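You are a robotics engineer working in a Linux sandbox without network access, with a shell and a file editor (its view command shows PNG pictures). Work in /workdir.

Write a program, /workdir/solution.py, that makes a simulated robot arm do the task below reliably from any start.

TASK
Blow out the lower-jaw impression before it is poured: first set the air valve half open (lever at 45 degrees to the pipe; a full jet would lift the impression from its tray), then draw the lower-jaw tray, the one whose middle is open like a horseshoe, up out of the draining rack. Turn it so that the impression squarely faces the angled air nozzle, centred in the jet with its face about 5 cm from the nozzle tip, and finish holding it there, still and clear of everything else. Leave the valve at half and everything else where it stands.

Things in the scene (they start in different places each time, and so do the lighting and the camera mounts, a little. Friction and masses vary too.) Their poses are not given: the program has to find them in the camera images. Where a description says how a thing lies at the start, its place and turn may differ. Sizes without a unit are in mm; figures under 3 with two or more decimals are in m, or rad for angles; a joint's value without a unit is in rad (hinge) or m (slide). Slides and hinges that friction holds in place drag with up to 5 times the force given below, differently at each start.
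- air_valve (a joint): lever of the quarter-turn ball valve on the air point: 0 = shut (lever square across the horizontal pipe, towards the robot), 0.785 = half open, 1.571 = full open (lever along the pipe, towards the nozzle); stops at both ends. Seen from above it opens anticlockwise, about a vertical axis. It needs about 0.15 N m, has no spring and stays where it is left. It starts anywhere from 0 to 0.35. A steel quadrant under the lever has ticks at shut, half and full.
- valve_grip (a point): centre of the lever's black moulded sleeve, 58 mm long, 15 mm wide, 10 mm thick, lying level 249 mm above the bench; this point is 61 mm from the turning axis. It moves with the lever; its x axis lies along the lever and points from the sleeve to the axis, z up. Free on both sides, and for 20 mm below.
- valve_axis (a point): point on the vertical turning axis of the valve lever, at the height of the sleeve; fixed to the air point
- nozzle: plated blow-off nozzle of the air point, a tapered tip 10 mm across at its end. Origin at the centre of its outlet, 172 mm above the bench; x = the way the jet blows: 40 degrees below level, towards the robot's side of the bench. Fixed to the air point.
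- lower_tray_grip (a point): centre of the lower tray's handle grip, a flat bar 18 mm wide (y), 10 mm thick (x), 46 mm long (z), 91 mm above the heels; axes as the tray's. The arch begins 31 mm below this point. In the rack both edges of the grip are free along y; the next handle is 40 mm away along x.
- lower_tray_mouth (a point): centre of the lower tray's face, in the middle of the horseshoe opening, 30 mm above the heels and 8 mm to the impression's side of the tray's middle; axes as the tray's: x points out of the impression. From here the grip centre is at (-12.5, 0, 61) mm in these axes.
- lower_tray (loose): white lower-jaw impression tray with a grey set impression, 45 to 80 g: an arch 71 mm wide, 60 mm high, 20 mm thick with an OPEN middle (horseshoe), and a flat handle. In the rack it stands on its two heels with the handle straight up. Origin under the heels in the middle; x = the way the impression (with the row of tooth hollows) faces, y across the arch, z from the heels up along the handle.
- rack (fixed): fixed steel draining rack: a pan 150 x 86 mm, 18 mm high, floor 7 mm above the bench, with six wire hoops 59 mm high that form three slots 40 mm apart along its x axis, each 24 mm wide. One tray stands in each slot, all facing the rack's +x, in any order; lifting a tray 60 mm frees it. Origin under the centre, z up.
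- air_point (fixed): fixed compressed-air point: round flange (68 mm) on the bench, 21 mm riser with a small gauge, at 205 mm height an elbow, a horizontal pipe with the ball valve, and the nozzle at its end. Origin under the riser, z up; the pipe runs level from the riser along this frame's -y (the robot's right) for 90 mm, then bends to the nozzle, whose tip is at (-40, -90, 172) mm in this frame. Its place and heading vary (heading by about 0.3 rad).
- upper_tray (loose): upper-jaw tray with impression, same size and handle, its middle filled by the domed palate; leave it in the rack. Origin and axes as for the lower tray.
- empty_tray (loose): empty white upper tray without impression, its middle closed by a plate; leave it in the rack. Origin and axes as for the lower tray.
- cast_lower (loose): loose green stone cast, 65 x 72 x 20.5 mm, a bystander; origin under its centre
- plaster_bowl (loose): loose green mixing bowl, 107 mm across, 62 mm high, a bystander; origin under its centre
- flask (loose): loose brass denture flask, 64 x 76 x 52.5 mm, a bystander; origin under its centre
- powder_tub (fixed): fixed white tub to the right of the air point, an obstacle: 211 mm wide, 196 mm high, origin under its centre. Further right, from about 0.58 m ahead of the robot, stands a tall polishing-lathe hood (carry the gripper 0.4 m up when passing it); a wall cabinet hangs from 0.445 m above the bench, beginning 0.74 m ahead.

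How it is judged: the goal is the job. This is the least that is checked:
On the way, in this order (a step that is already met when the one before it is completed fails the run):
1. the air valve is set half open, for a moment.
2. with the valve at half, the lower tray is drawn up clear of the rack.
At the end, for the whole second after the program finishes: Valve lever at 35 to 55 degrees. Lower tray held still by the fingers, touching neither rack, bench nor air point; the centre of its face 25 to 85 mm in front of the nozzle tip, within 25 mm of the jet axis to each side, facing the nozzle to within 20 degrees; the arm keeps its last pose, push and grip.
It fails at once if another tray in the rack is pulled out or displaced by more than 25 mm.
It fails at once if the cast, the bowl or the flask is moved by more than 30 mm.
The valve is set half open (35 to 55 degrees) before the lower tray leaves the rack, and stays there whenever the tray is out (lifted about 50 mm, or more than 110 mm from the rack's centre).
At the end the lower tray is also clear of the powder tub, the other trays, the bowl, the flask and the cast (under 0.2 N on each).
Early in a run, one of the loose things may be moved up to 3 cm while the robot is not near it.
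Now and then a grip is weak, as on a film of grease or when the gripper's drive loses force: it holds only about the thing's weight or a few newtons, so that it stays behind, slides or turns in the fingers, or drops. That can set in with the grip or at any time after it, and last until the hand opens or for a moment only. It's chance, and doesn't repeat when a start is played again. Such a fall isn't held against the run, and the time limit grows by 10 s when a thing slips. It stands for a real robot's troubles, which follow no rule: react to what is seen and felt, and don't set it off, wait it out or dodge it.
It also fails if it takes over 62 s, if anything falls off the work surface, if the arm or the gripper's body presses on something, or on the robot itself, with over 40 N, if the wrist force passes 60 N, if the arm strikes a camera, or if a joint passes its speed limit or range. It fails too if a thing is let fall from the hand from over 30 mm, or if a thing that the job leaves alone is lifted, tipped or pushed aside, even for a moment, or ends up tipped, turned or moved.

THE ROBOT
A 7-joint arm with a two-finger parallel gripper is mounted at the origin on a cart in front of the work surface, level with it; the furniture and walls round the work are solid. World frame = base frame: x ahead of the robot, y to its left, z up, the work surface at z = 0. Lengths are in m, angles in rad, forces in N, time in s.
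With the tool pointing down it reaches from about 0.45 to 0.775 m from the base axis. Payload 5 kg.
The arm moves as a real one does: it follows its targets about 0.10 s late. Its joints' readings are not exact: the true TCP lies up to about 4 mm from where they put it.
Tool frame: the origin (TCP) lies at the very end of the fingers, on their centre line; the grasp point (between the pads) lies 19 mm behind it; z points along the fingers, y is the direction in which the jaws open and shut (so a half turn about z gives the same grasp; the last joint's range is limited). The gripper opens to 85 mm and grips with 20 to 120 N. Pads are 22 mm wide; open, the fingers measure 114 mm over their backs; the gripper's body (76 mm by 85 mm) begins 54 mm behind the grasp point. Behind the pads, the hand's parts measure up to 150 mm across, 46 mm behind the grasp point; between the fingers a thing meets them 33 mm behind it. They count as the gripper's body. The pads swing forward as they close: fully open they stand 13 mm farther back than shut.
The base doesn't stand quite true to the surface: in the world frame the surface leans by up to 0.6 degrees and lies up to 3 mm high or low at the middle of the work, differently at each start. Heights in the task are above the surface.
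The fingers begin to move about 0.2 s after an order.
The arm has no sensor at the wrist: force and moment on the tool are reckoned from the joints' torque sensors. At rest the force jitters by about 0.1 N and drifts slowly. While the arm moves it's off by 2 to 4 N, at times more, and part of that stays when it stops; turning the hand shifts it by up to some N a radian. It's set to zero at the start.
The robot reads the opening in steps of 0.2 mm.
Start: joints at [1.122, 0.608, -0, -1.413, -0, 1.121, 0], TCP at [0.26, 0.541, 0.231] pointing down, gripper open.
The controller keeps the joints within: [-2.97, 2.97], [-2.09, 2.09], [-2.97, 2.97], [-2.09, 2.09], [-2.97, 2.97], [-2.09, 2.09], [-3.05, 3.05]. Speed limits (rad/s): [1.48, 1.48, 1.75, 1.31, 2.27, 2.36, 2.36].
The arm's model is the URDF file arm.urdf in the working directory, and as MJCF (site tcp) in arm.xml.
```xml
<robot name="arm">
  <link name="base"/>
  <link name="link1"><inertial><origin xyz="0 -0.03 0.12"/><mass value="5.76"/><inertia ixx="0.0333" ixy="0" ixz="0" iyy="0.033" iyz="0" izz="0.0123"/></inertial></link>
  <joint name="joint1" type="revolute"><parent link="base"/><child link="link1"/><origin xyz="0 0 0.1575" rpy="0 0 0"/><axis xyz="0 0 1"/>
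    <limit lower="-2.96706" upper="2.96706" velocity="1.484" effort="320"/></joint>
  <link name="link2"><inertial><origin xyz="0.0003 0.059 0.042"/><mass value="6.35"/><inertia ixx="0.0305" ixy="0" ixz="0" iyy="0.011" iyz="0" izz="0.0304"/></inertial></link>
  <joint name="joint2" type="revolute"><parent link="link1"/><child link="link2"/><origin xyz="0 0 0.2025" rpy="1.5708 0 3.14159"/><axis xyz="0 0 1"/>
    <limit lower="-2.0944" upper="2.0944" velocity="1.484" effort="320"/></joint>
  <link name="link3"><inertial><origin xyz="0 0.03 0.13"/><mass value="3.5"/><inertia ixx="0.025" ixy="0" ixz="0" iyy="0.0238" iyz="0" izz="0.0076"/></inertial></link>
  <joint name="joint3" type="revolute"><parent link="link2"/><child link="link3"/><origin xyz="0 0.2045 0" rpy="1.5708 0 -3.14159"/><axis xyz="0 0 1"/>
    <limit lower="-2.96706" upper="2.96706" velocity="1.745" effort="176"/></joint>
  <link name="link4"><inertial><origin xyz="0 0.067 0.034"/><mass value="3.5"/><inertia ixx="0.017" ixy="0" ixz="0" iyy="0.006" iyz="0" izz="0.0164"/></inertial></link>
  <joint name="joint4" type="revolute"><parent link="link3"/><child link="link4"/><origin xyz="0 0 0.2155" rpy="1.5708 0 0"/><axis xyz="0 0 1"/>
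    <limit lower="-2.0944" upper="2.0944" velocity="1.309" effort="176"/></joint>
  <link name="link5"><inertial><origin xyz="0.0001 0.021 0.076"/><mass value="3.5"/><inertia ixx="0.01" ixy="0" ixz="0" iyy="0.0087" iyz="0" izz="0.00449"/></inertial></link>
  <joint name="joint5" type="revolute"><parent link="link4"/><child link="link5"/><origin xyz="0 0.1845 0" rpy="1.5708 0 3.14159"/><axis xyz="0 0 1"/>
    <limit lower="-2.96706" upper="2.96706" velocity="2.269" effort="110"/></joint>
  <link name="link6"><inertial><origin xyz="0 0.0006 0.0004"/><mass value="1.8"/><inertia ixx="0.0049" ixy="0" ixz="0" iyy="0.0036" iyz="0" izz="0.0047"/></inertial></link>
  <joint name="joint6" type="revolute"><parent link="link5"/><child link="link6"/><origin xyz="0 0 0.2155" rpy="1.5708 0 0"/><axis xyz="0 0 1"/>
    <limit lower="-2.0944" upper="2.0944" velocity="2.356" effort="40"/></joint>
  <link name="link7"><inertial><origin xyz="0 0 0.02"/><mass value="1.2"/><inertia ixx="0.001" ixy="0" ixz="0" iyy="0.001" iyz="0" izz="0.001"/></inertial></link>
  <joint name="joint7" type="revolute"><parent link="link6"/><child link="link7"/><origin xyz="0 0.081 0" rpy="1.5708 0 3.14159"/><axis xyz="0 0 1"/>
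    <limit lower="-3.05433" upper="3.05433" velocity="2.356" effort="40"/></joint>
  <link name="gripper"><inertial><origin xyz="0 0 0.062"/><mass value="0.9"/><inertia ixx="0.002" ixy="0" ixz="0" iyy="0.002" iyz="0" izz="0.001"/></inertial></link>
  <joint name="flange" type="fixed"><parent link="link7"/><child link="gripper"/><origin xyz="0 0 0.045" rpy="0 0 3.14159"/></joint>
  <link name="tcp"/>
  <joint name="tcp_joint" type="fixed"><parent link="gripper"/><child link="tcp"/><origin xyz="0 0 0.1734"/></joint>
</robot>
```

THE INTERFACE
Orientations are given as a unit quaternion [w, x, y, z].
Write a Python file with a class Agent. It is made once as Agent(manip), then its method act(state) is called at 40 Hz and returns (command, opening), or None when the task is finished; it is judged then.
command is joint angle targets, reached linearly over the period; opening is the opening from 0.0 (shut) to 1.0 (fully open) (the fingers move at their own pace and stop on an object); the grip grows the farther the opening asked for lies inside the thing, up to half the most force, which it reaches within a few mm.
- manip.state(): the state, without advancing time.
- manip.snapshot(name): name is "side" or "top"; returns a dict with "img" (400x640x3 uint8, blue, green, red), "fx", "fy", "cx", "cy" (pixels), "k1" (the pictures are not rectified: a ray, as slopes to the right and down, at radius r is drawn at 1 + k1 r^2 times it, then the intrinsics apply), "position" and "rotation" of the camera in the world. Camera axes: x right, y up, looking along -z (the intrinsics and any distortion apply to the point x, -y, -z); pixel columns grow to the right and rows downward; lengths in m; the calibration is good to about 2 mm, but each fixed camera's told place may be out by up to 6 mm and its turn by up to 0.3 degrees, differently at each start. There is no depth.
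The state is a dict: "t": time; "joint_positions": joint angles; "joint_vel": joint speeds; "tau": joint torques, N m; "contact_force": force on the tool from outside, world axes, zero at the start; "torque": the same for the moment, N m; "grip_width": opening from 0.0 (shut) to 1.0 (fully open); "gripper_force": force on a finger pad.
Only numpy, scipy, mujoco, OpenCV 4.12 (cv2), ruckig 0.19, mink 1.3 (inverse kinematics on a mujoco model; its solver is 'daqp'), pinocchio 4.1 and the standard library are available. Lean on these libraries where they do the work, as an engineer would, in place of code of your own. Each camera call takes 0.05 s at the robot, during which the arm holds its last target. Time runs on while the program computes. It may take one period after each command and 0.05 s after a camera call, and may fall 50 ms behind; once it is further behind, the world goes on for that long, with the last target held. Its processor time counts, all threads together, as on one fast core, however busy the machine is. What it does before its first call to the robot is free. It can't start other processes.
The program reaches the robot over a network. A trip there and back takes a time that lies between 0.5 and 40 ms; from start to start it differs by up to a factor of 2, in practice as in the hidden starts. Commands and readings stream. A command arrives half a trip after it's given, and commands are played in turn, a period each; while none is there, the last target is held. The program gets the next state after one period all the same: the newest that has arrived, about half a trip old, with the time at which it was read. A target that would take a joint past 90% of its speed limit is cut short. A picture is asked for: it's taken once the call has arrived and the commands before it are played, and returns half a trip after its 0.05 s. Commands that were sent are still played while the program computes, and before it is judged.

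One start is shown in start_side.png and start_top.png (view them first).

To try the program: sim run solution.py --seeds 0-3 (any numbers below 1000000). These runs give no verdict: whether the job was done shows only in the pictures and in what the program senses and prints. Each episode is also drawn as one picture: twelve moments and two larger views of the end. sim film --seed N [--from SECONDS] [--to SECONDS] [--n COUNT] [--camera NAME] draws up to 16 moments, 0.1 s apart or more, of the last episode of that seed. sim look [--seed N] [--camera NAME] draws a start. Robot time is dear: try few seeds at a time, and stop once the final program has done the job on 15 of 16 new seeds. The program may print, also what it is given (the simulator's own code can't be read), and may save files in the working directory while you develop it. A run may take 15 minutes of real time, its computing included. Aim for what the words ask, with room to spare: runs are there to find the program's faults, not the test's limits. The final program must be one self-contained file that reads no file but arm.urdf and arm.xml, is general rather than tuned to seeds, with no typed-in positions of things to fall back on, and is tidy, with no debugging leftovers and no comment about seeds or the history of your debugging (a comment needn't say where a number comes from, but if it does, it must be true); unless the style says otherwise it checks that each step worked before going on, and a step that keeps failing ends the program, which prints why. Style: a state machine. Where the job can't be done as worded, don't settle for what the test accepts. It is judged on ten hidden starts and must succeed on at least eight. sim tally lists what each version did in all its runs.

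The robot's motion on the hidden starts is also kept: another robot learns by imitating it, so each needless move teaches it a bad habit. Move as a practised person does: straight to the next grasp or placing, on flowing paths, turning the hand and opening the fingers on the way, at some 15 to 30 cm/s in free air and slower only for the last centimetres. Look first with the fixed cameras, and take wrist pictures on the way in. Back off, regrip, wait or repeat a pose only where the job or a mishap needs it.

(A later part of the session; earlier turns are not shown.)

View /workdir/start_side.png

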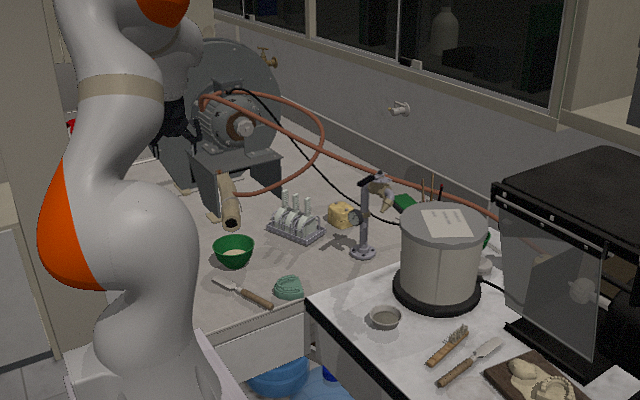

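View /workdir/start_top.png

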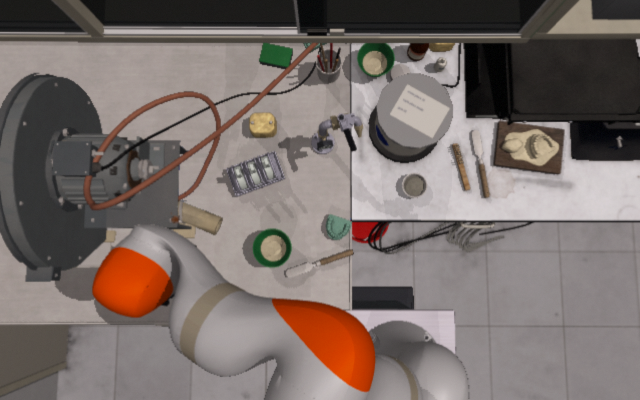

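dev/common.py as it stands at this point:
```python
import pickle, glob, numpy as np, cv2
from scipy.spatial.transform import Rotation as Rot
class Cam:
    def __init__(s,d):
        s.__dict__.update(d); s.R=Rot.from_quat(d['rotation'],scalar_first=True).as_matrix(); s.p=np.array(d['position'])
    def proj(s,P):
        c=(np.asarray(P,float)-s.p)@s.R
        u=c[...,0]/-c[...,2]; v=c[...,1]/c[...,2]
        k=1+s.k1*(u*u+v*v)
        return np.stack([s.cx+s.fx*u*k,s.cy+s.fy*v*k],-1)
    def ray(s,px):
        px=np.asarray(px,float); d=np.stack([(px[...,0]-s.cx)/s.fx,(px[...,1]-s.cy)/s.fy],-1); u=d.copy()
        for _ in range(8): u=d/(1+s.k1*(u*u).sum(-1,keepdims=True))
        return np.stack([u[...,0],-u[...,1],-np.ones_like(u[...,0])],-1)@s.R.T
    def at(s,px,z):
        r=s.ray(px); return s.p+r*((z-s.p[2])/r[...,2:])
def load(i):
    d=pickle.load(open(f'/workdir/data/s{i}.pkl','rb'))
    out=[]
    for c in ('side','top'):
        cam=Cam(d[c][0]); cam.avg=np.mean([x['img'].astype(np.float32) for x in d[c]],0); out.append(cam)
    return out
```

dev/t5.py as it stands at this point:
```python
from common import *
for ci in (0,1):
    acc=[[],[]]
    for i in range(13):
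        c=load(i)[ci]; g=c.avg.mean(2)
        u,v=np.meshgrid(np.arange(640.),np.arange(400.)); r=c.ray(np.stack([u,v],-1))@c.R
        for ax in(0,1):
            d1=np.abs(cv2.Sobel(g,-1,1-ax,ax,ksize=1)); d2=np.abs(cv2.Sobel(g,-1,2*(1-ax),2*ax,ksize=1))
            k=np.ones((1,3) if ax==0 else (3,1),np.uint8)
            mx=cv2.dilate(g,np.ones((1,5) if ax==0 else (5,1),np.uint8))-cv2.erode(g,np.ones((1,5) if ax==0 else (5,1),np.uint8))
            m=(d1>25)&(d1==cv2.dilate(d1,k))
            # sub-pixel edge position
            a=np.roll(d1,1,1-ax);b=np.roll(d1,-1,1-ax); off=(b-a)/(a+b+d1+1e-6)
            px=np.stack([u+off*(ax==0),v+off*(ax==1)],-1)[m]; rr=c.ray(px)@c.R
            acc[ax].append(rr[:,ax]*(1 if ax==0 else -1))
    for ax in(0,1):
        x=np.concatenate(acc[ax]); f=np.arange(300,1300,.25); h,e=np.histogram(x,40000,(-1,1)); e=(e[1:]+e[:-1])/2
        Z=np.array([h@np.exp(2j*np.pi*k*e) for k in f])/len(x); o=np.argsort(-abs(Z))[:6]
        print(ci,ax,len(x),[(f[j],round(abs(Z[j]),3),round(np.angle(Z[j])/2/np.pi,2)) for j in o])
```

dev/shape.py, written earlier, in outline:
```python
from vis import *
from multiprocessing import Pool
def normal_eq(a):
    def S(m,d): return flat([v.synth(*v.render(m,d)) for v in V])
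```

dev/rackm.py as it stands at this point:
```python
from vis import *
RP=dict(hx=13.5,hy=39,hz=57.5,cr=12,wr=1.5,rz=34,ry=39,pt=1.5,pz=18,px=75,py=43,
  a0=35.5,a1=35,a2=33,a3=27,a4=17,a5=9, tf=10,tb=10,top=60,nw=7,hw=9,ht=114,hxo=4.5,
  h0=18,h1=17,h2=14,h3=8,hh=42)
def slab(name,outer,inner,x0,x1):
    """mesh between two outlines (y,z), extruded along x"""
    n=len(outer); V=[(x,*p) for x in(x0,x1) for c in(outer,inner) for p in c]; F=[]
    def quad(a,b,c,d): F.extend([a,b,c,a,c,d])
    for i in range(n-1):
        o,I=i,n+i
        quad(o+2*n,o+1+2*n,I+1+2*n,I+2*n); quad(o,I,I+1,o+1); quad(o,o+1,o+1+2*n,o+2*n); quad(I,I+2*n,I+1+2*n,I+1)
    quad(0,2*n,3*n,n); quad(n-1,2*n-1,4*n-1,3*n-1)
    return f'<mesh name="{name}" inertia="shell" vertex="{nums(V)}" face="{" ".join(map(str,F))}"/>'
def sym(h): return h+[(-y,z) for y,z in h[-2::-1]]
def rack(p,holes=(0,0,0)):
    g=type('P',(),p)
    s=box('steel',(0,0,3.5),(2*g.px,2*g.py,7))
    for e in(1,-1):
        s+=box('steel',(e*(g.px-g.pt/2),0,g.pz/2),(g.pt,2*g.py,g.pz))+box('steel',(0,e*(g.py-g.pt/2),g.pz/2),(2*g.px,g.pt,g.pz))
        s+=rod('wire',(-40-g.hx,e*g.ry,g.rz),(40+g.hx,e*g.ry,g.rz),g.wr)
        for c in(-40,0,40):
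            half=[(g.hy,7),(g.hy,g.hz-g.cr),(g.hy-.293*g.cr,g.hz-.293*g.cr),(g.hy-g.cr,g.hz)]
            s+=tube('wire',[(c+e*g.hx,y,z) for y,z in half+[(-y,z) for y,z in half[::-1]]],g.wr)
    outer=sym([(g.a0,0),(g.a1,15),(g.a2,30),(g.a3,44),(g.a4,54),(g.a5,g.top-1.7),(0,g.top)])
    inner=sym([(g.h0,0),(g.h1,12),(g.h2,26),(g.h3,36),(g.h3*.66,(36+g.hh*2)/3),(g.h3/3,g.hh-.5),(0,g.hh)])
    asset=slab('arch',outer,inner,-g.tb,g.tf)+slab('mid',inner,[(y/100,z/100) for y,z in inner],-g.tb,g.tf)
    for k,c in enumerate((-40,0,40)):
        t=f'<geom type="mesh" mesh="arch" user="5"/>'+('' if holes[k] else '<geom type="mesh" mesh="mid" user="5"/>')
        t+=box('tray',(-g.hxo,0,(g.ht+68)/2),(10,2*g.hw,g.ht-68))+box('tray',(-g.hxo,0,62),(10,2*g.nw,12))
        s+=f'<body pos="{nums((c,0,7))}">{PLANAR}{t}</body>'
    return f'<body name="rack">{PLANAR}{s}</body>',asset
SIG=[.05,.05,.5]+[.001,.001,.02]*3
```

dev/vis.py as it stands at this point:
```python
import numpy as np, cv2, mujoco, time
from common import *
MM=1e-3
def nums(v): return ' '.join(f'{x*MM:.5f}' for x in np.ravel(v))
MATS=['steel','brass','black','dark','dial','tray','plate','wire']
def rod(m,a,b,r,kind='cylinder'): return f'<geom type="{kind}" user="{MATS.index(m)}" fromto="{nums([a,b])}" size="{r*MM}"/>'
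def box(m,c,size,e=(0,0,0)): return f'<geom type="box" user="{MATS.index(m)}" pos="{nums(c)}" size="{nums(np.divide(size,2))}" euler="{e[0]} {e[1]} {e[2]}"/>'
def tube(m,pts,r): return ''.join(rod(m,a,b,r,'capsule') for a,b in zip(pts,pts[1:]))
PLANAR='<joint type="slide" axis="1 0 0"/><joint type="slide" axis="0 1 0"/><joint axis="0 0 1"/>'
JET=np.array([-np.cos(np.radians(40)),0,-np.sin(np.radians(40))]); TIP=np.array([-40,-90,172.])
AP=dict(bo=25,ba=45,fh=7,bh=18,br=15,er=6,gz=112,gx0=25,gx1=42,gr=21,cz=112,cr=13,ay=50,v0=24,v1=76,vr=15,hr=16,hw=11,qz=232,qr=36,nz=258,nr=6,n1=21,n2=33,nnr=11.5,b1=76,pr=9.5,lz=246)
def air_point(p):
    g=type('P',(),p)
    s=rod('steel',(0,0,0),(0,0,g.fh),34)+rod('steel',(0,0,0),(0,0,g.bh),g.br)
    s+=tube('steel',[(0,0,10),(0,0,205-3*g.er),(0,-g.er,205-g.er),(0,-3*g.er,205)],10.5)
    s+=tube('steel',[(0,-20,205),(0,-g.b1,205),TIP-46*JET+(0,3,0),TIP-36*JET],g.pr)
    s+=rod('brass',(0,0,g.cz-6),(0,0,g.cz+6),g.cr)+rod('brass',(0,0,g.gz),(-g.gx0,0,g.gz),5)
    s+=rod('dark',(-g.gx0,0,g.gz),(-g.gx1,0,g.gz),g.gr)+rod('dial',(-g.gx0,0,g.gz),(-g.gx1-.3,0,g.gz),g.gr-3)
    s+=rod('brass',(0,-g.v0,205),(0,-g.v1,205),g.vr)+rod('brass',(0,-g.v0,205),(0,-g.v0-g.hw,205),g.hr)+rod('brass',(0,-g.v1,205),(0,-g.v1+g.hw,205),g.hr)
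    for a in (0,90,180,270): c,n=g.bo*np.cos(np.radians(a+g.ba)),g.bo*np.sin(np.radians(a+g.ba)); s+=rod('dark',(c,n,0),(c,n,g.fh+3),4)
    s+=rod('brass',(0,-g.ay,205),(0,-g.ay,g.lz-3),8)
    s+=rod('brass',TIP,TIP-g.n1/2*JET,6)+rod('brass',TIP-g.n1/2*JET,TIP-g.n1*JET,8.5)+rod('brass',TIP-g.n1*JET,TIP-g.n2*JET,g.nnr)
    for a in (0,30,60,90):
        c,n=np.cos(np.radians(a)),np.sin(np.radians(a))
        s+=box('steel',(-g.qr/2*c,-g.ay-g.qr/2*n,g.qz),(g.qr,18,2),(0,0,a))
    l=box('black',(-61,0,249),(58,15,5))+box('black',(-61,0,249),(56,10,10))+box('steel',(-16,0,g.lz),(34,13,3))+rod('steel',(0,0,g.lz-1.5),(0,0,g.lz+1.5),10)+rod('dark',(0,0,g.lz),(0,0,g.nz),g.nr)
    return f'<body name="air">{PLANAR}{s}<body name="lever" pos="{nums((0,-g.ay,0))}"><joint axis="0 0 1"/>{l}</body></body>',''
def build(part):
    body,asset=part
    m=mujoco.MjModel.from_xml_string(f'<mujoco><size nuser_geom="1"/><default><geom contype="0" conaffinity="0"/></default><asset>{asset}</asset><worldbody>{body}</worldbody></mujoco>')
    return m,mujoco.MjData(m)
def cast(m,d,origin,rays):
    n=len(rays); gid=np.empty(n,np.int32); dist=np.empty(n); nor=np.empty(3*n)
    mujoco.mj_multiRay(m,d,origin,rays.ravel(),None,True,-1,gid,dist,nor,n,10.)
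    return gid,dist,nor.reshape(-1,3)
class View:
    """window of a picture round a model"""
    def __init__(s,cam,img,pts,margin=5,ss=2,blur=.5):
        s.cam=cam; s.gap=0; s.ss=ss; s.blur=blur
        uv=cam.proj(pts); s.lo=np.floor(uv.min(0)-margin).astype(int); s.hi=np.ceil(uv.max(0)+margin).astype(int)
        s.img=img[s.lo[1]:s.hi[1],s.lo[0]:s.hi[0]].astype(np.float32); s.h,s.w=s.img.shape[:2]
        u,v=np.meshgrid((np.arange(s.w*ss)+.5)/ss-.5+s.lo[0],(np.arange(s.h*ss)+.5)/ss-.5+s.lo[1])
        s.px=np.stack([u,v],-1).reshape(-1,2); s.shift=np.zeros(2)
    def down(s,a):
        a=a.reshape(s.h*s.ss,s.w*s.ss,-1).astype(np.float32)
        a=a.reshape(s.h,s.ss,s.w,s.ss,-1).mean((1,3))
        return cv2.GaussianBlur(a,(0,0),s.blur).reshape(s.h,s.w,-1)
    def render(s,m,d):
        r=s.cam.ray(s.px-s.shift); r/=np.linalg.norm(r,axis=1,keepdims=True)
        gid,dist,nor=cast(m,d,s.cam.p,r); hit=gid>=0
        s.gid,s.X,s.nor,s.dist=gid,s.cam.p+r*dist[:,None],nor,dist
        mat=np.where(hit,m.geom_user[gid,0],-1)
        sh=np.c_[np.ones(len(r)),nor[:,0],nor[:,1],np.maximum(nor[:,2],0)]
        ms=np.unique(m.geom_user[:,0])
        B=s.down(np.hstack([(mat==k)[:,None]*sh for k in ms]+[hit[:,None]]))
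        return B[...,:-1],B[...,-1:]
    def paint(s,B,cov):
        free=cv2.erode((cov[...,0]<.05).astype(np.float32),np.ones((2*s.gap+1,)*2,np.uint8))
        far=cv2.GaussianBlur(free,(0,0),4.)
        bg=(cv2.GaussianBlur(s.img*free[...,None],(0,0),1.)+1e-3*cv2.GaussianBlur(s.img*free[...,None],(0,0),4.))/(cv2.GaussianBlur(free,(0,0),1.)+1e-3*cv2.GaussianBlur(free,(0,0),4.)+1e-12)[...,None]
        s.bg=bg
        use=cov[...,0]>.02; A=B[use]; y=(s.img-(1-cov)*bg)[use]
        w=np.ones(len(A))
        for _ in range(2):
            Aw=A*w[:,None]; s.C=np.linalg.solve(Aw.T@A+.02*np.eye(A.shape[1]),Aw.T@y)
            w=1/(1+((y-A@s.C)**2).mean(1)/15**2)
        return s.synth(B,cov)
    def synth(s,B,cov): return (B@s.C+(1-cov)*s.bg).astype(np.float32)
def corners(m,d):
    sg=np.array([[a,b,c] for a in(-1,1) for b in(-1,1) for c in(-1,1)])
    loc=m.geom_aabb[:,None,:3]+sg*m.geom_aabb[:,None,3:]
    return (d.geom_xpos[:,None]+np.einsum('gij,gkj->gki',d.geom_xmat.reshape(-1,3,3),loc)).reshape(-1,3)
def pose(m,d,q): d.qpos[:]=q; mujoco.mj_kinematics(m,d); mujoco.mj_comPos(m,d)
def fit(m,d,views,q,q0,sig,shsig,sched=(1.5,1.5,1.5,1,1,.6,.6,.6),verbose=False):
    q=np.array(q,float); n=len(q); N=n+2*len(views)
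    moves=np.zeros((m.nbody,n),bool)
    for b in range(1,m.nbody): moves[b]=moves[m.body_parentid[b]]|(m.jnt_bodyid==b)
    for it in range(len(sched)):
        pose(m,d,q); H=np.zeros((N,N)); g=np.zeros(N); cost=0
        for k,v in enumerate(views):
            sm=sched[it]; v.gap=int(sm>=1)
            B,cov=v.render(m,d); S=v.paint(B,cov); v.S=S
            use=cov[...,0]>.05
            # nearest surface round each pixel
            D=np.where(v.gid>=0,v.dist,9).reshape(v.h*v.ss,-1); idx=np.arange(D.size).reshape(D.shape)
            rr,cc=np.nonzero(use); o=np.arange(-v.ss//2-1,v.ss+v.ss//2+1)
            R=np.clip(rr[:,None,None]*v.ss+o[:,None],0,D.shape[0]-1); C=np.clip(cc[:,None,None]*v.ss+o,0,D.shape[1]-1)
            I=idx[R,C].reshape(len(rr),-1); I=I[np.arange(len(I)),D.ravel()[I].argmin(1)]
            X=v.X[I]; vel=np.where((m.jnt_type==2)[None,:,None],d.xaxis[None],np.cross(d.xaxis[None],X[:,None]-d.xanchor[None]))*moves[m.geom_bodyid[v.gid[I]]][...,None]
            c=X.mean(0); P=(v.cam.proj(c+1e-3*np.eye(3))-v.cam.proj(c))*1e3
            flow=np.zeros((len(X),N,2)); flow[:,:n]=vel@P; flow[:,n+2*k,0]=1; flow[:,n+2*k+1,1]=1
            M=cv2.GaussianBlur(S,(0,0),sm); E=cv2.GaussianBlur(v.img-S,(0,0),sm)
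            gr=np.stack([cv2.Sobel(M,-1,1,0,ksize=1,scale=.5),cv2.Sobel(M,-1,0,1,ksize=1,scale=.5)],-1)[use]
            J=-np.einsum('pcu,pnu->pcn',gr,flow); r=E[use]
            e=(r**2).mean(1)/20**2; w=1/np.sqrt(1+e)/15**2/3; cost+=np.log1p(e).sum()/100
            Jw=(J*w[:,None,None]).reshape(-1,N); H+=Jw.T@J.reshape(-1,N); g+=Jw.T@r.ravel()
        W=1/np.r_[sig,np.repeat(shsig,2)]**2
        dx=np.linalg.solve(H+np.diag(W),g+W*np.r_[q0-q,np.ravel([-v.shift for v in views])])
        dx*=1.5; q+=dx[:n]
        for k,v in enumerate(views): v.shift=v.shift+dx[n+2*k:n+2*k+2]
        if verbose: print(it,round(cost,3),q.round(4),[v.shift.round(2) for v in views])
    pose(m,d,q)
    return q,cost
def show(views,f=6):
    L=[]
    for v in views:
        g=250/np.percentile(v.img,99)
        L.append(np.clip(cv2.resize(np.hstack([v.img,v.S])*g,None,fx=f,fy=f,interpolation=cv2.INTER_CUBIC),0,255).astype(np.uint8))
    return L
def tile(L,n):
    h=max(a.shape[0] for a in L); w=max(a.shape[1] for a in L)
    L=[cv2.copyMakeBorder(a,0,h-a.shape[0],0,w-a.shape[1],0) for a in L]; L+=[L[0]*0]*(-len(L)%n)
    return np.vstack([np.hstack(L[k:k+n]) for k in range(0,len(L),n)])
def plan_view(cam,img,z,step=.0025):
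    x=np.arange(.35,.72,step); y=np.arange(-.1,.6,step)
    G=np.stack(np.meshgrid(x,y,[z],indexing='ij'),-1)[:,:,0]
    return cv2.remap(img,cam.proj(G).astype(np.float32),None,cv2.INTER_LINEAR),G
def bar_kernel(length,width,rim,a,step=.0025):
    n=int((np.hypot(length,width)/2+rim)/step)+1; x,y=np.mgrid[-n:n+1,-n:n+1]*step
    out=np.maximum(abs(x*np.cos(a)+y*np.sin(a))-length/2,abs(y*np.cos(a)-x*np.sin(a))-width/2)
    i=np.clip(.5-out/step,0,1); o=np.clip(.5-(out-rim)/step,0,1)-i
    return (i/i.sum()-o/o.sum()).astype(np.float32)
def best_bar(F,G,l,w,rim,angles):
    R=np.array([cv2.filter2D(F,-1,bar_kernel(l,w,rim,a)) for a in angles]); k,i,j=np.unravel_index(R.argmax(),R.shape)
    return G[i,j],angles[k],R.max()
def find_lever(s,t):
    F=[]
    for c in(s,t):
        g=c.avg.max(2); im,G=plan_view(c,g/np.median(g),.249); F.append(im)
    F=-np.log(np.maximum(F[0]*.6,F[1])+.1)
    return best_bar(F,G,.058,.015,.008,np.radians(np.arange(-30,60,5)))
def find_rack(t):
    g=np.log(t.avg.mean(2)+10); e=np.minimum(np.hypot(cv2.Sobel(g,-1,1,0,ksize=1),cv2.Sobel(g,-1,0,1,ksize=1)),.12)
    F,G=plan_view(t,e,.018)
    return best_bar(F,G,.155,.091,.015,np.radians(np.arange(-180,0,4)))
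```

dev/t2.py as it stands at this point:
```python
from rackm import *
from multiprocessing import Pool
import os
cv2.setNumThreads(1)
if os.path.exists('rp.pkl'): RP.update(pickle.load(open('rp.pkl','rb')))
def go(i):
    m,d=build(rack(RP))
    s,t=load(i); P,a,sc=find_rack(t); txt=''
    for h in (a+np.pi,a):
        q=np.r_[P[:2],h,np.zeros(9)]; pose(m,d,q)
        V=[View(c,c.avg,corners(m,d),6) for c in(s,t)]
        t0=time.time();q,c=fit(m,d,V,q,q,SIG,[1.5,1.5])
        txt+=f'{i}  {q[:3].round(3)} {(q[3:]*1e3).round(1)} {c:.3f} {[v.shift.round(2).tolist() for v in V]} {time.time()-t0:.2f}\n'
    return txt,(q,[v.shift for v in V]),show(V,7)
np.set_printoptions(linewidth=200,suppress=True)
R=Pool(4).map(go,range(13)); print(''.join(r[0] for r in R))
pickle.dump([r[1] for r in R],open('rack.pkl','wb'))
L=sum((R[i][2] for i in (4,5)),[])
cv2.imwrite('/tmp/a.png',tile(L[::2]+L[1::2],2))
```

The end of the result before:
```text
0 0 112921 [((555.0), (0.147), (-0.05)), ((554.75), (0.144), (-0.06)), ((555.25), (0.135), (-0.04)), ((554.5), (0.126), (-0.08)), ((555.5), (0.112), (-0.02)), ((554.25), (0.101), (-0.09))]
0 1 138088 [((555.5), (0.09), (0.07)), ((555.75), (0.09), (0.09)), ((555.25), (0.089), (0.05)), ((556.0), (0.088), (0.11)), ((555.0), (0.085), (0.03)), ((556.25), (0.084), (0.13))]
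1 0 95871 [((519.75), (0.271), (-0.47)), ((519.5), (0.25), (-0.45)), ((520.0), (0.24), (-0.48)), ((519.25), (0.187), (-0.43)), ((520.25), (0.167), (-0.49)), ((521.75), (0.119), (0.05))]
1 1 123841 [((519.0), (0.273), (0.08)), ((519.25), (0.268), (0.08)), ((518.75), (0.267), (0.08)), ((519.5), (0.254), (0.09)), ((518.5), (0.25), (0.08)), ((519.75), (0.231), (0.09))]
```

```bash
cd /workdir/dev; cat > t5.py <<'E'
from common import *
L=[]
for ci in (0,1):
    acc=[[],[]]
    for i in range(13):
        c=load(i)[ci]
        for ax in(0,1):
            g=c.avg@np.float32([.114,.587,.299]); g=g if ax==0 else g.T
            d=np.diff(g,axis=1); W=np.lib.stride_tricks.sliding_window_view(d,7,axis=1)
            tot=W[...,1:6].sum(-1); m=(abs(tot)>35)&(abs(W).argmax(-1)==3)&(abs(W).sum(-1)<1.45*abs(tot))
            r,k=np.nonzero(m); pos=k+3.5+(W[m][:,1:6]@np.arange(-2,3))/tot[m]
            px=np.c_[pos,r] if ax==0 else np.c_[r,pos]; rr=c.ray(px)@c.R
            acc[ax].append(np.c_[rr[:,ax]*(1 if ax==0 else -1),pos])
    for ax in(0,1):
        x,pos=np.concatenate(acc[ax]).T; f=np.arange(300,1300,.25); h,e=np.histogram(x,40000,(-1,1)); e=(e[1:]+e[:-1])/2
        Z=np.array([h@np.exp(2j*np.pi*k*e) for k in f])/len(x); o=np.argsort(-abs(Z))[:4]
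        print(ci,ax,len(x),[(f[j],round(abs(Z[j]),3),round(np.angle(Z[j])/2/np.pi,2)) for j in o], 'out',abs(np.exp(2j*np.pi*pos).mean()).round(3))
E
python t5.py | sed 's/np.float64//g'; ls ../data/look | wc -l
```

```text
0 0 37928 [((554.5), (0.049), (-0.16)), ((554.75), (0.049), (-0.13)), ((555.0), (0.044), (-0.08)), ((554.25), (0.042), (-0.16))] out 0.047
0 1 35263 [((556.25), (0.038), (0.19)), ((556.5), (0.037), (0.22)), ((556.0), (0.036), (0.17)), ((553.0), (0.035), (0.42))] out 0.048
1 0 49386 [((519.0), (0.067), (0.12)), ((519.25), (0.064), (0.15)), ((518.75), (0.064), (0.09)), ((519.5), (0.059), (0.18))] out 0.079
1 1 57366 [((518.25), (0.158), (0.01)), ((518.5), (0.158), (-0.04)), ((518.75), (0.154), (-0.08)), ((518.0), (0.151), (0.05))] out 0.115
41
```

```bash
cd /workdir/dev; cat > t6.py <<'E'
from common import *
np.set_printoptions(precision=2,suppress=True,linewidth=220)
s,t=load(6)
g=s.avg@np.float32([.114,.587,.299])
# riser edges
for z in np.arange(.03,.1,.003):
    u,v=s.proj([.623,.243,z]).astype(int); row=g[v,u-9:u+10]; d=np.diff(row); o=[]
    for k in (d.argmin(),d.argmax()):
        w=d[k-2:k+3]; pos=u-9+k+.5+w@np.arange(-2,3)/w.sum(); o+=[pos,(s.ray([pos,v])@s.R)[0]*s.fx]
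    print(v,row.round().astype(int),np.array(o))
g=t.avg@np.float32([.114,.587,.299])
for u in range(60,200,4):
    col=g[305:335,u]; d=np.diff(col); k=abs(d).argmax(); w=d[k-2:k+3]
    if len(w)==5: pos=305+k+.5+w@np.arange(-2,3)/w.sum(); print(u,col[k-2:k+4].round(),round(pos,2),round((t.ray([u,pos])@t.R)[1]*t.fx,2))
E
python t6.py
```

```text
237 [156 153 149 155 150 126  70  73  80  86  81  79  69 104 145 153 157 155 156] [356.8   41.71 365.52  50.46]
236 [156 154 153 154 160 138  71  72  80  83  83  77  67  96 145 158 156 151 151] [357.11  42.02 365.49  50.42]
235 [153 152 150 152 159 136  68  71  79  85  81  79  70  99 145 156 150 149 150] [357.12  42.02 365.31  50.24]
234 [149 151 152 154 160 137  72  70  80  86  83  77  70  99 144 153 147 147 148] [357.12  42.03 365.26  50.19]
233 [151 152 154 157 159 144  90  69  79  85  81  79  71 100 143 151 150 152 151] [357.4   42.31 365.4   50.33]
232 [155 154 156 158 160 144  89  68  78  85  84  78  71  99 139 154 152 153 152] [357.37  42.27 365.46  50.38]
231 [157 158 157 156 160 142  89  69  79  83  85  79  72  83 129 158 154 154 152] [357.39  42.3  365.82  50.74]
230 [160 156 158 157 161 147  88  69  78  84  81  80  73  86 134 160 154 154 152] [357.46  42.36 365.7   50.63]
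229 [157 156 158 160 162 148  92  68  78  83  83  82  70  90 133 157 152 154 151] [357.42  42.32 365.76  50.69]
228 [154 157 158 157 159 152 112  66  77  82  82  80  72  87 135 160 154 154 151] [357.51  42.42 365.66  50.59]
227 [156 156 158 156 158 150 110  63  79  86  85  82  76  72 122 158 153 149 147] [357.31  42.21 366.08  51.01]
226 [156 157 156 157 161 151 110  62  77  83  84  81  74  75 123 158 153 149 149] [357.38  42.28 366.01  50.93]
225 [153 154 155 158 160 151 110  64  76  83  83  79  76  75 124 160 151 148 151] [357.39  42.3  365.85  50.78]
224 [157 157 155 161 154 108  60  78  83  84  82  74  74 124 158 153 151 153 153] [357.37  42.27 366.09  51.01]
223 [157 154 155 160 151 111  60  77  84  82  83  74  74 119 158 151 150 150 151] [357.33  42.23 366.13  51.05]
222 [158 154 156 155 162 135  58  76  83  86  81  76  67 114 157 151 150 150 152] [357.87  42.77 366.23  51.15]
221 [156 158 157 157 159 132  59  76  82  84  81  77  65 115 158 153 153 151 151] [357.8   42.7  366.23  51.15]
220 [120 154 156 155 159 134  59  75  80  79  83  77  66 115 159 151 150 148 150] [357.93  42.83 366.23  51.15]
219 [ 76 100 141 163 165 135  55  73  82  82  81  79  65 116 164 156 153 152 154] [357.72  42.62 366.19  51.11]
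218 [ 74  83 106 138 166 143  60  75  81  81  81  79  63 110 161 155 155 159 154] [358.59  43.49 366.22  51.14]
217 [ 68  42  32  57 122 143  77  75  78  83  83  77  67  95 143 158 158 154 153] [351.65  36.54 353.15  38.04]
216 [ 84  63  67  12   8  11  50  76  82  83  82  77  65  96 146 160 155 156 154] [354.95  39.84 366.44  51.36]
215 [ 87  84  82  37  21  21  27  59  82  82  83  80  68 101 150 161 158 158 157] [355.63  40.53 366.44  51.36]
214 [ 96  85  64  47  23  23  22  41  72  84  83  80  69 100 148 159 155 157 158] [355.58  40.48 366.42  51.34]
60 [123. 150. 136.  57.  39.  40.] 318.18 -123.73
64 [113. 148. 139.  58.  39.  39.] 318.55 -124.11
68 [123. 148. 138.  58.  39.  39.] 318.21 -123.78
72 [121. 149. 138.  61.  43.  44.] 318.31 -123.9
76 [131. 141. 142.  82.  76.  80.] 317.83 -123.44
80 [132. 142. 140.  87.  83.  87.] 317.77 -123.39
84 [132. 143. 140.  85.  86.  91.] 317.73 -123.36
88 [147. 132. 139.  71.  85.  95.] 316.39 -122.05
92 [149. 131. 139.  94.  89.  97.] 316.77 -122.43
96 [146. 122. 141. 100.  92. 100.] 316.68 -122.36
100 [146. 130. 141. 103.  97. 103.] 316.84 -122.53
104 [130. 151. 135. 102. 104. 106.] 319.39 -125.08
108 [120. 150. 137. 100. 103. 106.] 321.33 -127.02
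112 [ 69.  65.  86. 127. 152. 156.] 309.72 -115.48
116 [ 64.  69. 107. 151. 158. 146.] 311.71 -117.47
120 [137. 145. 139.  97.  97. 101.] 318.54 -124.28
124 [116. 143. 138.  96.  96. 101.] 321.02 -126.76
128 [ 64.  60.  74. 114. 135.  97.] 314.64 -120.42
132 [ 69.  84.  78.  95. 102. 103.] 319.09 -124.85
136 [ 53.  46.  58.  95. 104. 104.] 319.71 -125.48
140 [ 43.  40.  59.  94. 104. 104.] 319.47 -125.26
144 [ 39.  43.  66.  89.  99. 105.] 318.37 -124.17
148 [ 36.  38.  64. 112. 131. 100.] 315.37 -121.19
152 [ 34.  39.  82. 132. 139. 126.] 313.72 -119.56
156 [ 35.  34.  53. 101. 144. 157.] 311.92 -117.77
160 [ 32.  46.  89. 135. 157. 160.] 309.17 -115.04
164 [138. 145. 131.  83.  79. 104.] 318.16 -124.01
168 [137. 147. 137. 103.  97. 106.] 319.46 -125.31
172 [143. 141. 128. 110. 114. 110.] 316.1 -121.98
176 [107. 107. 110. 114. 118. 121.] 308.04 -113.95
180 [150. 150. 149. 147. 146. 145.] 330.13 -135.97
184 [144. 141. 132. 121. 120. 121.] 330.78 -136.63
188 [156. 151. 143. 130. 125. 126.] 321.05 -126.93
192 [152. 148. 139. 129. 124. 124.] 314.02 -119.94
196 [148. 148. 140. 129. 125. 123.] 308.54 -114.48
```

```bash
cd /workdir/dev; cat > t7.py <<'E'
from rackm import *
AP.update(pickle.load(open('ap.pkl','rb'))); A=pickle.load(open('air.pkl','rb'))
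m,d=build(air_point(AP)); L=[]
for i in [0,2,3,4,5,6,7,8,9,10,11,12]:
    s,t=load(i); q,sh=A[i]; pose(m,d,q)
    u,v=t.proj([q[0]-.03,q[1],0]).astype(int); im=t.avg[v-90:v+90,u-90:u+70]; L.append(np.clip(cv2.resize(im/np.median(im,(0,1))*170,None,fx=2,fy=2),0,255).astype(np.uint8))
    print(i,q.round(3),np.median(im,(0,1)))
cv2.imwrite('/tmp/a.png',tile(L,6))
E
python t7.py; ls ../data/look | wc -l
```

View /tmp/a.png

```text
0 [ 0.649  0.217 -0.139  0.007] [161.  166.5 173.5]
2 [0.655 0.271 0.007 0.146] [163.  170.5 179. ]
3 [ 0.634  0.311 -0.172  0.345] [164.5  166.25 174.25]
4 [0.646 0.229 0.18  0.273] [183.5 189.5 192.5]
5 [0.656 0.249 0.114 0.059] [174.5  184.   187.25]
6 [ 0.623  0.243  0.143 -0.01 ] [159.   157.75 162.  ]
7 [ 0.567  0.216 -0.085  0.212] [150.75 155.   162.  ]
8 [0.653 0.261 0.264 0.014] [176.5 191.5 195. ]
9 [ 0.657  0.257 -0.002  0.22 ] [170.75 177.25 184.75]
10 [0.629 0.229 0.241 0.089] [161.75 168.   178.75]
11 [ 0.584  0.211 -0.056  0.156] [148.25 151.75 159.25]
12 [0.576 0.263 0.142 0.289] [171.5  175.75 181.5 ]
55
```

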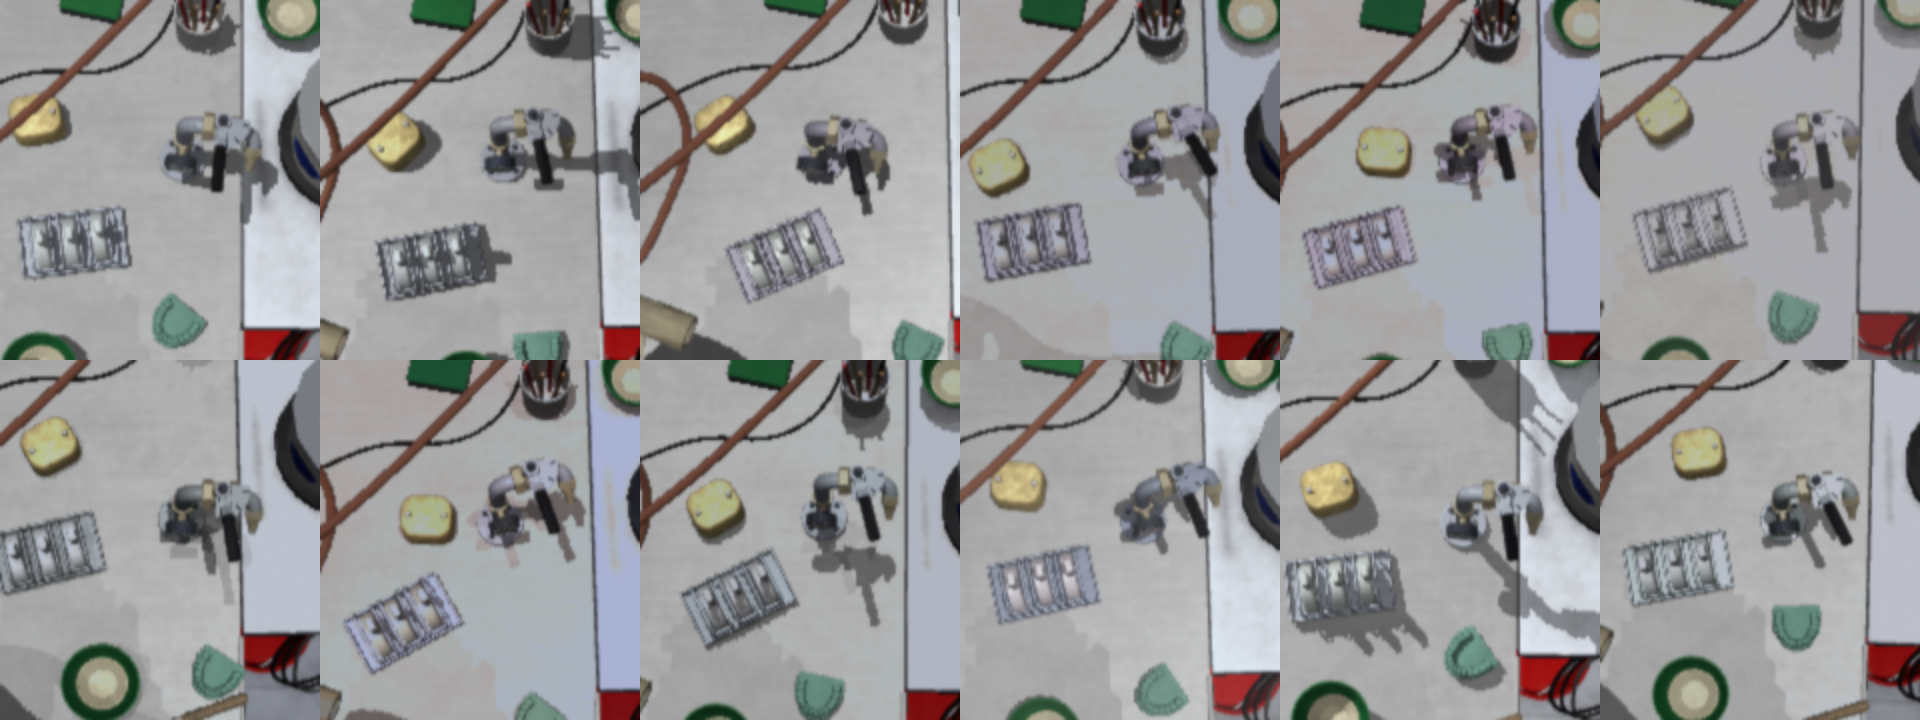

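```bash
cd /workdir/dev; cat > rackm.py <<'E'
from vis import *
RP=dict(hx=13.5,hy=39,hz=57.5,cr=12,wr=1.5,rz=34,ry=39,pt=1.,pz=17,px=74.5,py=42.5,pb=4,rr=1.5,fz=7,
  a0=27.2,a1=26,z0=23,zt=52,wf=8.3,wb=7.8,rc=3.5,ex=2.,hw=9,nw=6,ht=114,hxo=4.5)
def centre(g,n=7):
    t=np.linspace(0,np.pi,2*n-1); c=np.cos(t); s=np.sin(t).clip(0)
    C=np.r_[[[g.a0,0]],np.c_[g.a1*np.sign(c)*abs(c)**(2/g.ex),g.z0+(g.zt-g.z0)*s**(2/g.ex)],[[-g.a0,0]]]
    T=np.gradient(C,axis=0); T/=np.linalg.norm(T,axis=1,keepdims=True); N=np.c_[T[:,1],-T[:,0]]; N[0]=1,0; N[-1]=-1,0
    return C,N
def loft(name,rings):
    n,k=rings.shape[:2]; F=[]
    for i in range(n-1):
        for j in range(k):
            a,b=i*k+j,i*k+(j+1)%k; F+=[a,b+k,b,a,a+k,b+k]
    for j in range(1,k-1): F+=[0,j,j+1,(n-1)*k,(n-1)*k+j+1,(n-1)*k+j]
    return f'<mesh name="{name}" inertia="shell" vertex="{nums(rings)}" face="{" ".join(map(str,F))}"/>'
def tray_parts(g):
    C,N=centre(g); h=[(10,g.wf),(-10+g.rc,g.wb),(-10+.3*g.rc,g.wb-.3*g.rc),(-10,g.wb-g.rc)]; prof=h+[(x,-w) for x,w in h[::-1]]
    asset=loft('arch',np.array([[(x,*(c+w*n)) for x,w in prof[::-1]] for c,n in zip(C,N)]))
    asset+=loft('mid',np.array([[(x,*c) for c in C] for x in(-9.9,-8)])[::-1])
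    t='<geom type="mesh" mesh="arch" user="5"/>'+box('tray',(-g.hxo,0,(g.ht+68)/2),(10,2*g.hw,g.ht-68))+box('tray',(-g.hxo,0,62),(6,2*g.nw,12))
    return t,asset
def rack(p,holes=(0,0,0)):
    g=type('P',(),p)
    s=box('steel',(0,0,(g.pb+g.fz)/2),(2*g.px,2*g.py,g.fz-g.pb))
    for e in(1,-1):
        s+=box('steel',(e*(g.px-g.pt/2),0,(g.pz+g.pb)/2),(g.pt,2*g.py,g.pz-g.pb))+box('steel',(0,e*(g.py-g.pt/2),(g.pz+g.pb)/2),(2*g.px,g.pt,g.pz-g.pb))
        s+=tube('wire',[(e*g.px,-e*g.py,g.pz),(e*g.px,e*g.py,g.pz),(-e*g.px,e*g.py,g.pz)],g.rr)
        s+=rod('wire',(-40-g.hx,e*g.ry,g.rz),(40+g.hx,e*g.ry,g.rz),g.wr)
        for c in(-40,0,40):
            half=[(g.hy,7),(g.hy,g.hz-g.cr),(g.hy-.293*g.cr,g.hz-.293*g.cr),(g.hy-g.cr,g.hz)]
            s+=tube('wire',[(c+e*g.hx,y,z) for y,z in half+[(-y,z) for y,z in half[::-1]]],g.wr)
    t,asset=tray_parts(g)
    for k,c in enumerate((-40,0,40)):
        s+=f'<body pos="{nums((c,0,7))}">{PLANAR}{t}'+('' if holes[k] else '<geom type="mesh" mesh="mid" user="5"/>')+'</body>'
    return f'<body name="rack">{PLANAR}{s}</body>',asset
SIG=[.05,.05,.5]+[.0003,.0003,.005]*3
E
python - <<'E'
s=open('vis.py').read()
s=s.replace("        return cv2.GaussianBlur(a,(0,0),s.blur).reshape(s.h,s.w,-1)","        a=cv2.GaussianBlur(a,(0,0),s.blur)\n        if s.cam.k1<-.05: a=a+SHARP[0]*(a-cv2.GaussianBlur(a,(0,0),SHARP[1]))\n        return a.reshape(s.h,s.w,-1)")
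s=s.replace("class View:","SHARP=[.6,1.2]\nclass View:").replace("blur=.5","blur=.6")
s=s.replace("nor[:,1],np.maximum(nor[:,2],0)]","nor[:,1],np.maximum(nor[:,2],0),-(nor*r).sum(1)]")
s=s.replace("cov[...,0]<.05","abs(cov[...,0])<.03").replace("use=cov[...,0]>.02","use=abs(cov[...,0])>.02")
open('vis.py','w').write(s)
E
cat > t2.py <<'E'
from rackm import *
from shape import refine
from multiprocessing import Pool
import os
cv2.setNumThreads(1)
if os.path.exists('rp.pkl'): RP.update(pickle.load(open('rp.pkl','rb')))
def go(i):
    m,d=build(rack(RP))
    s,t=load(i); P,a,sc=find_rack(t); txt=''
    q=np.r_[P[:2],a+np.pi,np.zeros(9)]; pose(m,d,q)
    V=[View(c,c.avg,corners(m,d),6) for c in(s,t)]
    t0=time.time();q,c=fit(m,d,V,q,q,SIG,[1.5,1.5],(1.5,1.5,1,1,1,.6,.6,.6,.5,.5))
    txt+=f'{i}  {q[:3].round(3)} {(q[3:]*1e3).round(1)} {c:.3f} {[v.shift.round(2).tolist() for v in V]} {time.time()-t0:.2f}\n'
    return txt,(q,[v.shift for v in V]),show(V,7)
np.set_printoptions(linewidth=200,suppress=True)
R=Pool(4).map(go,range(13)); print(''.join(r[0] for r in R))
A=[r[1] for r in R]; pickle.dump(A,open('rack.pkl','wb'))
ids=[1,2,4,5,6,8,9,10]
items,R=refine(rack,RP,'hx hy hz cr wr rz ry pz px py pb rr'.split(),[(list(zip(load(i),(.6,.6))),*A[i]) for i in ids],SIG,6)
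pickle.dump(RP,open('rp.pkl','wb'))
L=sum((R[i][5] for i in (2,3)),[])
cv2.imwrite('/tmp/a.png',tile(L[::2]+L[1::2],2))
E
export OMP_NUM_THREADS=1; time python t2.py
```

View /tmp/a.png

```text
0  [0.521 0.373 1.709] [ 1.4 -2.   1.1  1.8  0.3 -5.9  1.7 -0.2 -3. ] 15.854 [[-1.24, 0.78], [0.33, -1.32]] 1.41
1  [0.507 0.412 2.121] [-0.1  0.1 -1.2 -0.1 -0.3 -3.  -0.9 -0.9  4.9] 20.948 [[-0.63, 2.24], [-0.64, -1.15]] 2.04
2  [0.505 0.378 1.736] [ 0.4 -0.6  2.6  0.7 -0.4  0.3  1.4 -1.  -0.9] 15.544 [[-0.78, -1.26], [0.93, -0.39]] 1.81
3  [0.492 0.362 1.963] [ 1.4  0.  -5.5  0.4 -0.6  1.6  1.5 -1.7  1.5] 16.313 [[0.14, 2.0], [-0.97, -0.32]] 1.88
4  [0.531 0.384 1.732] [ 1.  -0.4 -3.1  1.4 -1.1 -3.   1.6 -0.6 -3.3] 14.543 [[0.59, 0.41], [-0.45, 0.43]] 1.71
5  [0.527 0.4   1.828] [ 0.6  0.3  3.7 -0.2 -1.4  1.3  0.3  0.4  0.5] 16.103 [[-0.66, -0.62], [0.57, -0.45]] 1.58
6  [0.518 0.376 1.871] [ 0.5  0.3  0.5  1.4  0.  -2.9  0.4 -1.2  1.6] 11.668 [[0.4, -1.46], [0.42, 0.76]] 1.71
7  [0.519 0.406 1.801] [ 0.4 -1.   3.   0.5  0.6 -2.6  1.4 -0.5 -5.6] 15.263 [[-1.38, -0.05], [0.65, -1.21]] 2.52
8  [0.506 0.402 2.057] [ 0.9 -1.6 -0.4  2.1 -1.3 -3.5  0.7 -1.4 -0.5] 17.917 [[0.86, 2.31], [-1.39, 0.16]] 1.86
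9  [0.532 0.376 2.049] [ 0.5  0.3  0.2  0.8  0.9 -0.6 -0.4 -0.4  2.7] 16.752 [[-1.98, 1.91], [0.16, -2.26]] 1.30
10  [0.536 0.375 1.77 ] [-0.5 -0.1 -0.1 -0.7 -1.2  2.6 -0.4 -0.1 -1.1] 8.317 [[-0.93, -0.93], [0.88, -0.66]] 1.36
11  [0.491 0.384 1.725] [ 0.2 -0.3 -1.9 -0.6  0.9 -1.4  0.7 -0.1 -2.1] 10.774 [[1.05, -1.28], [0.04, 1.26]] 1.11
12  [0.499 0.412 1.788] [-0.2 -0.8  2.8 -0.1 -1.   1.6  0.8  0.6 -2.2] 13.296 [[-1.33, 1.0], [0.22, -1.45]] 0.96

0 14.872129
1 14.514729
2 14.241016
3 13.826374
4 13.447464
5 13.280844
{'hx': 13.88, 'hy': 37.87, 'hz': 57.95, 'cr': 13.59, 'wr': 2.41, 'rz': 35.27, 'ry': 38.1, 'pt': 1.0, 'pz': 18.28, 'px': 74.01, 'py': 41.57, 'pb': -3.22, 'rr': 1.34, 'fz': 7, 'a0': 27.2, 'a1': 26, 'z0': 23, 'zt': 52, 'wf': 8.3, 'wb': 7.8, 'rc': 3.5, 'ex': 2.0, 'hw': 9, 'nw': 6, 'ht': 114, 'hxo': 4.5}

real	1m43.952s
user	4m47.848s
sys	0m3.629s
```

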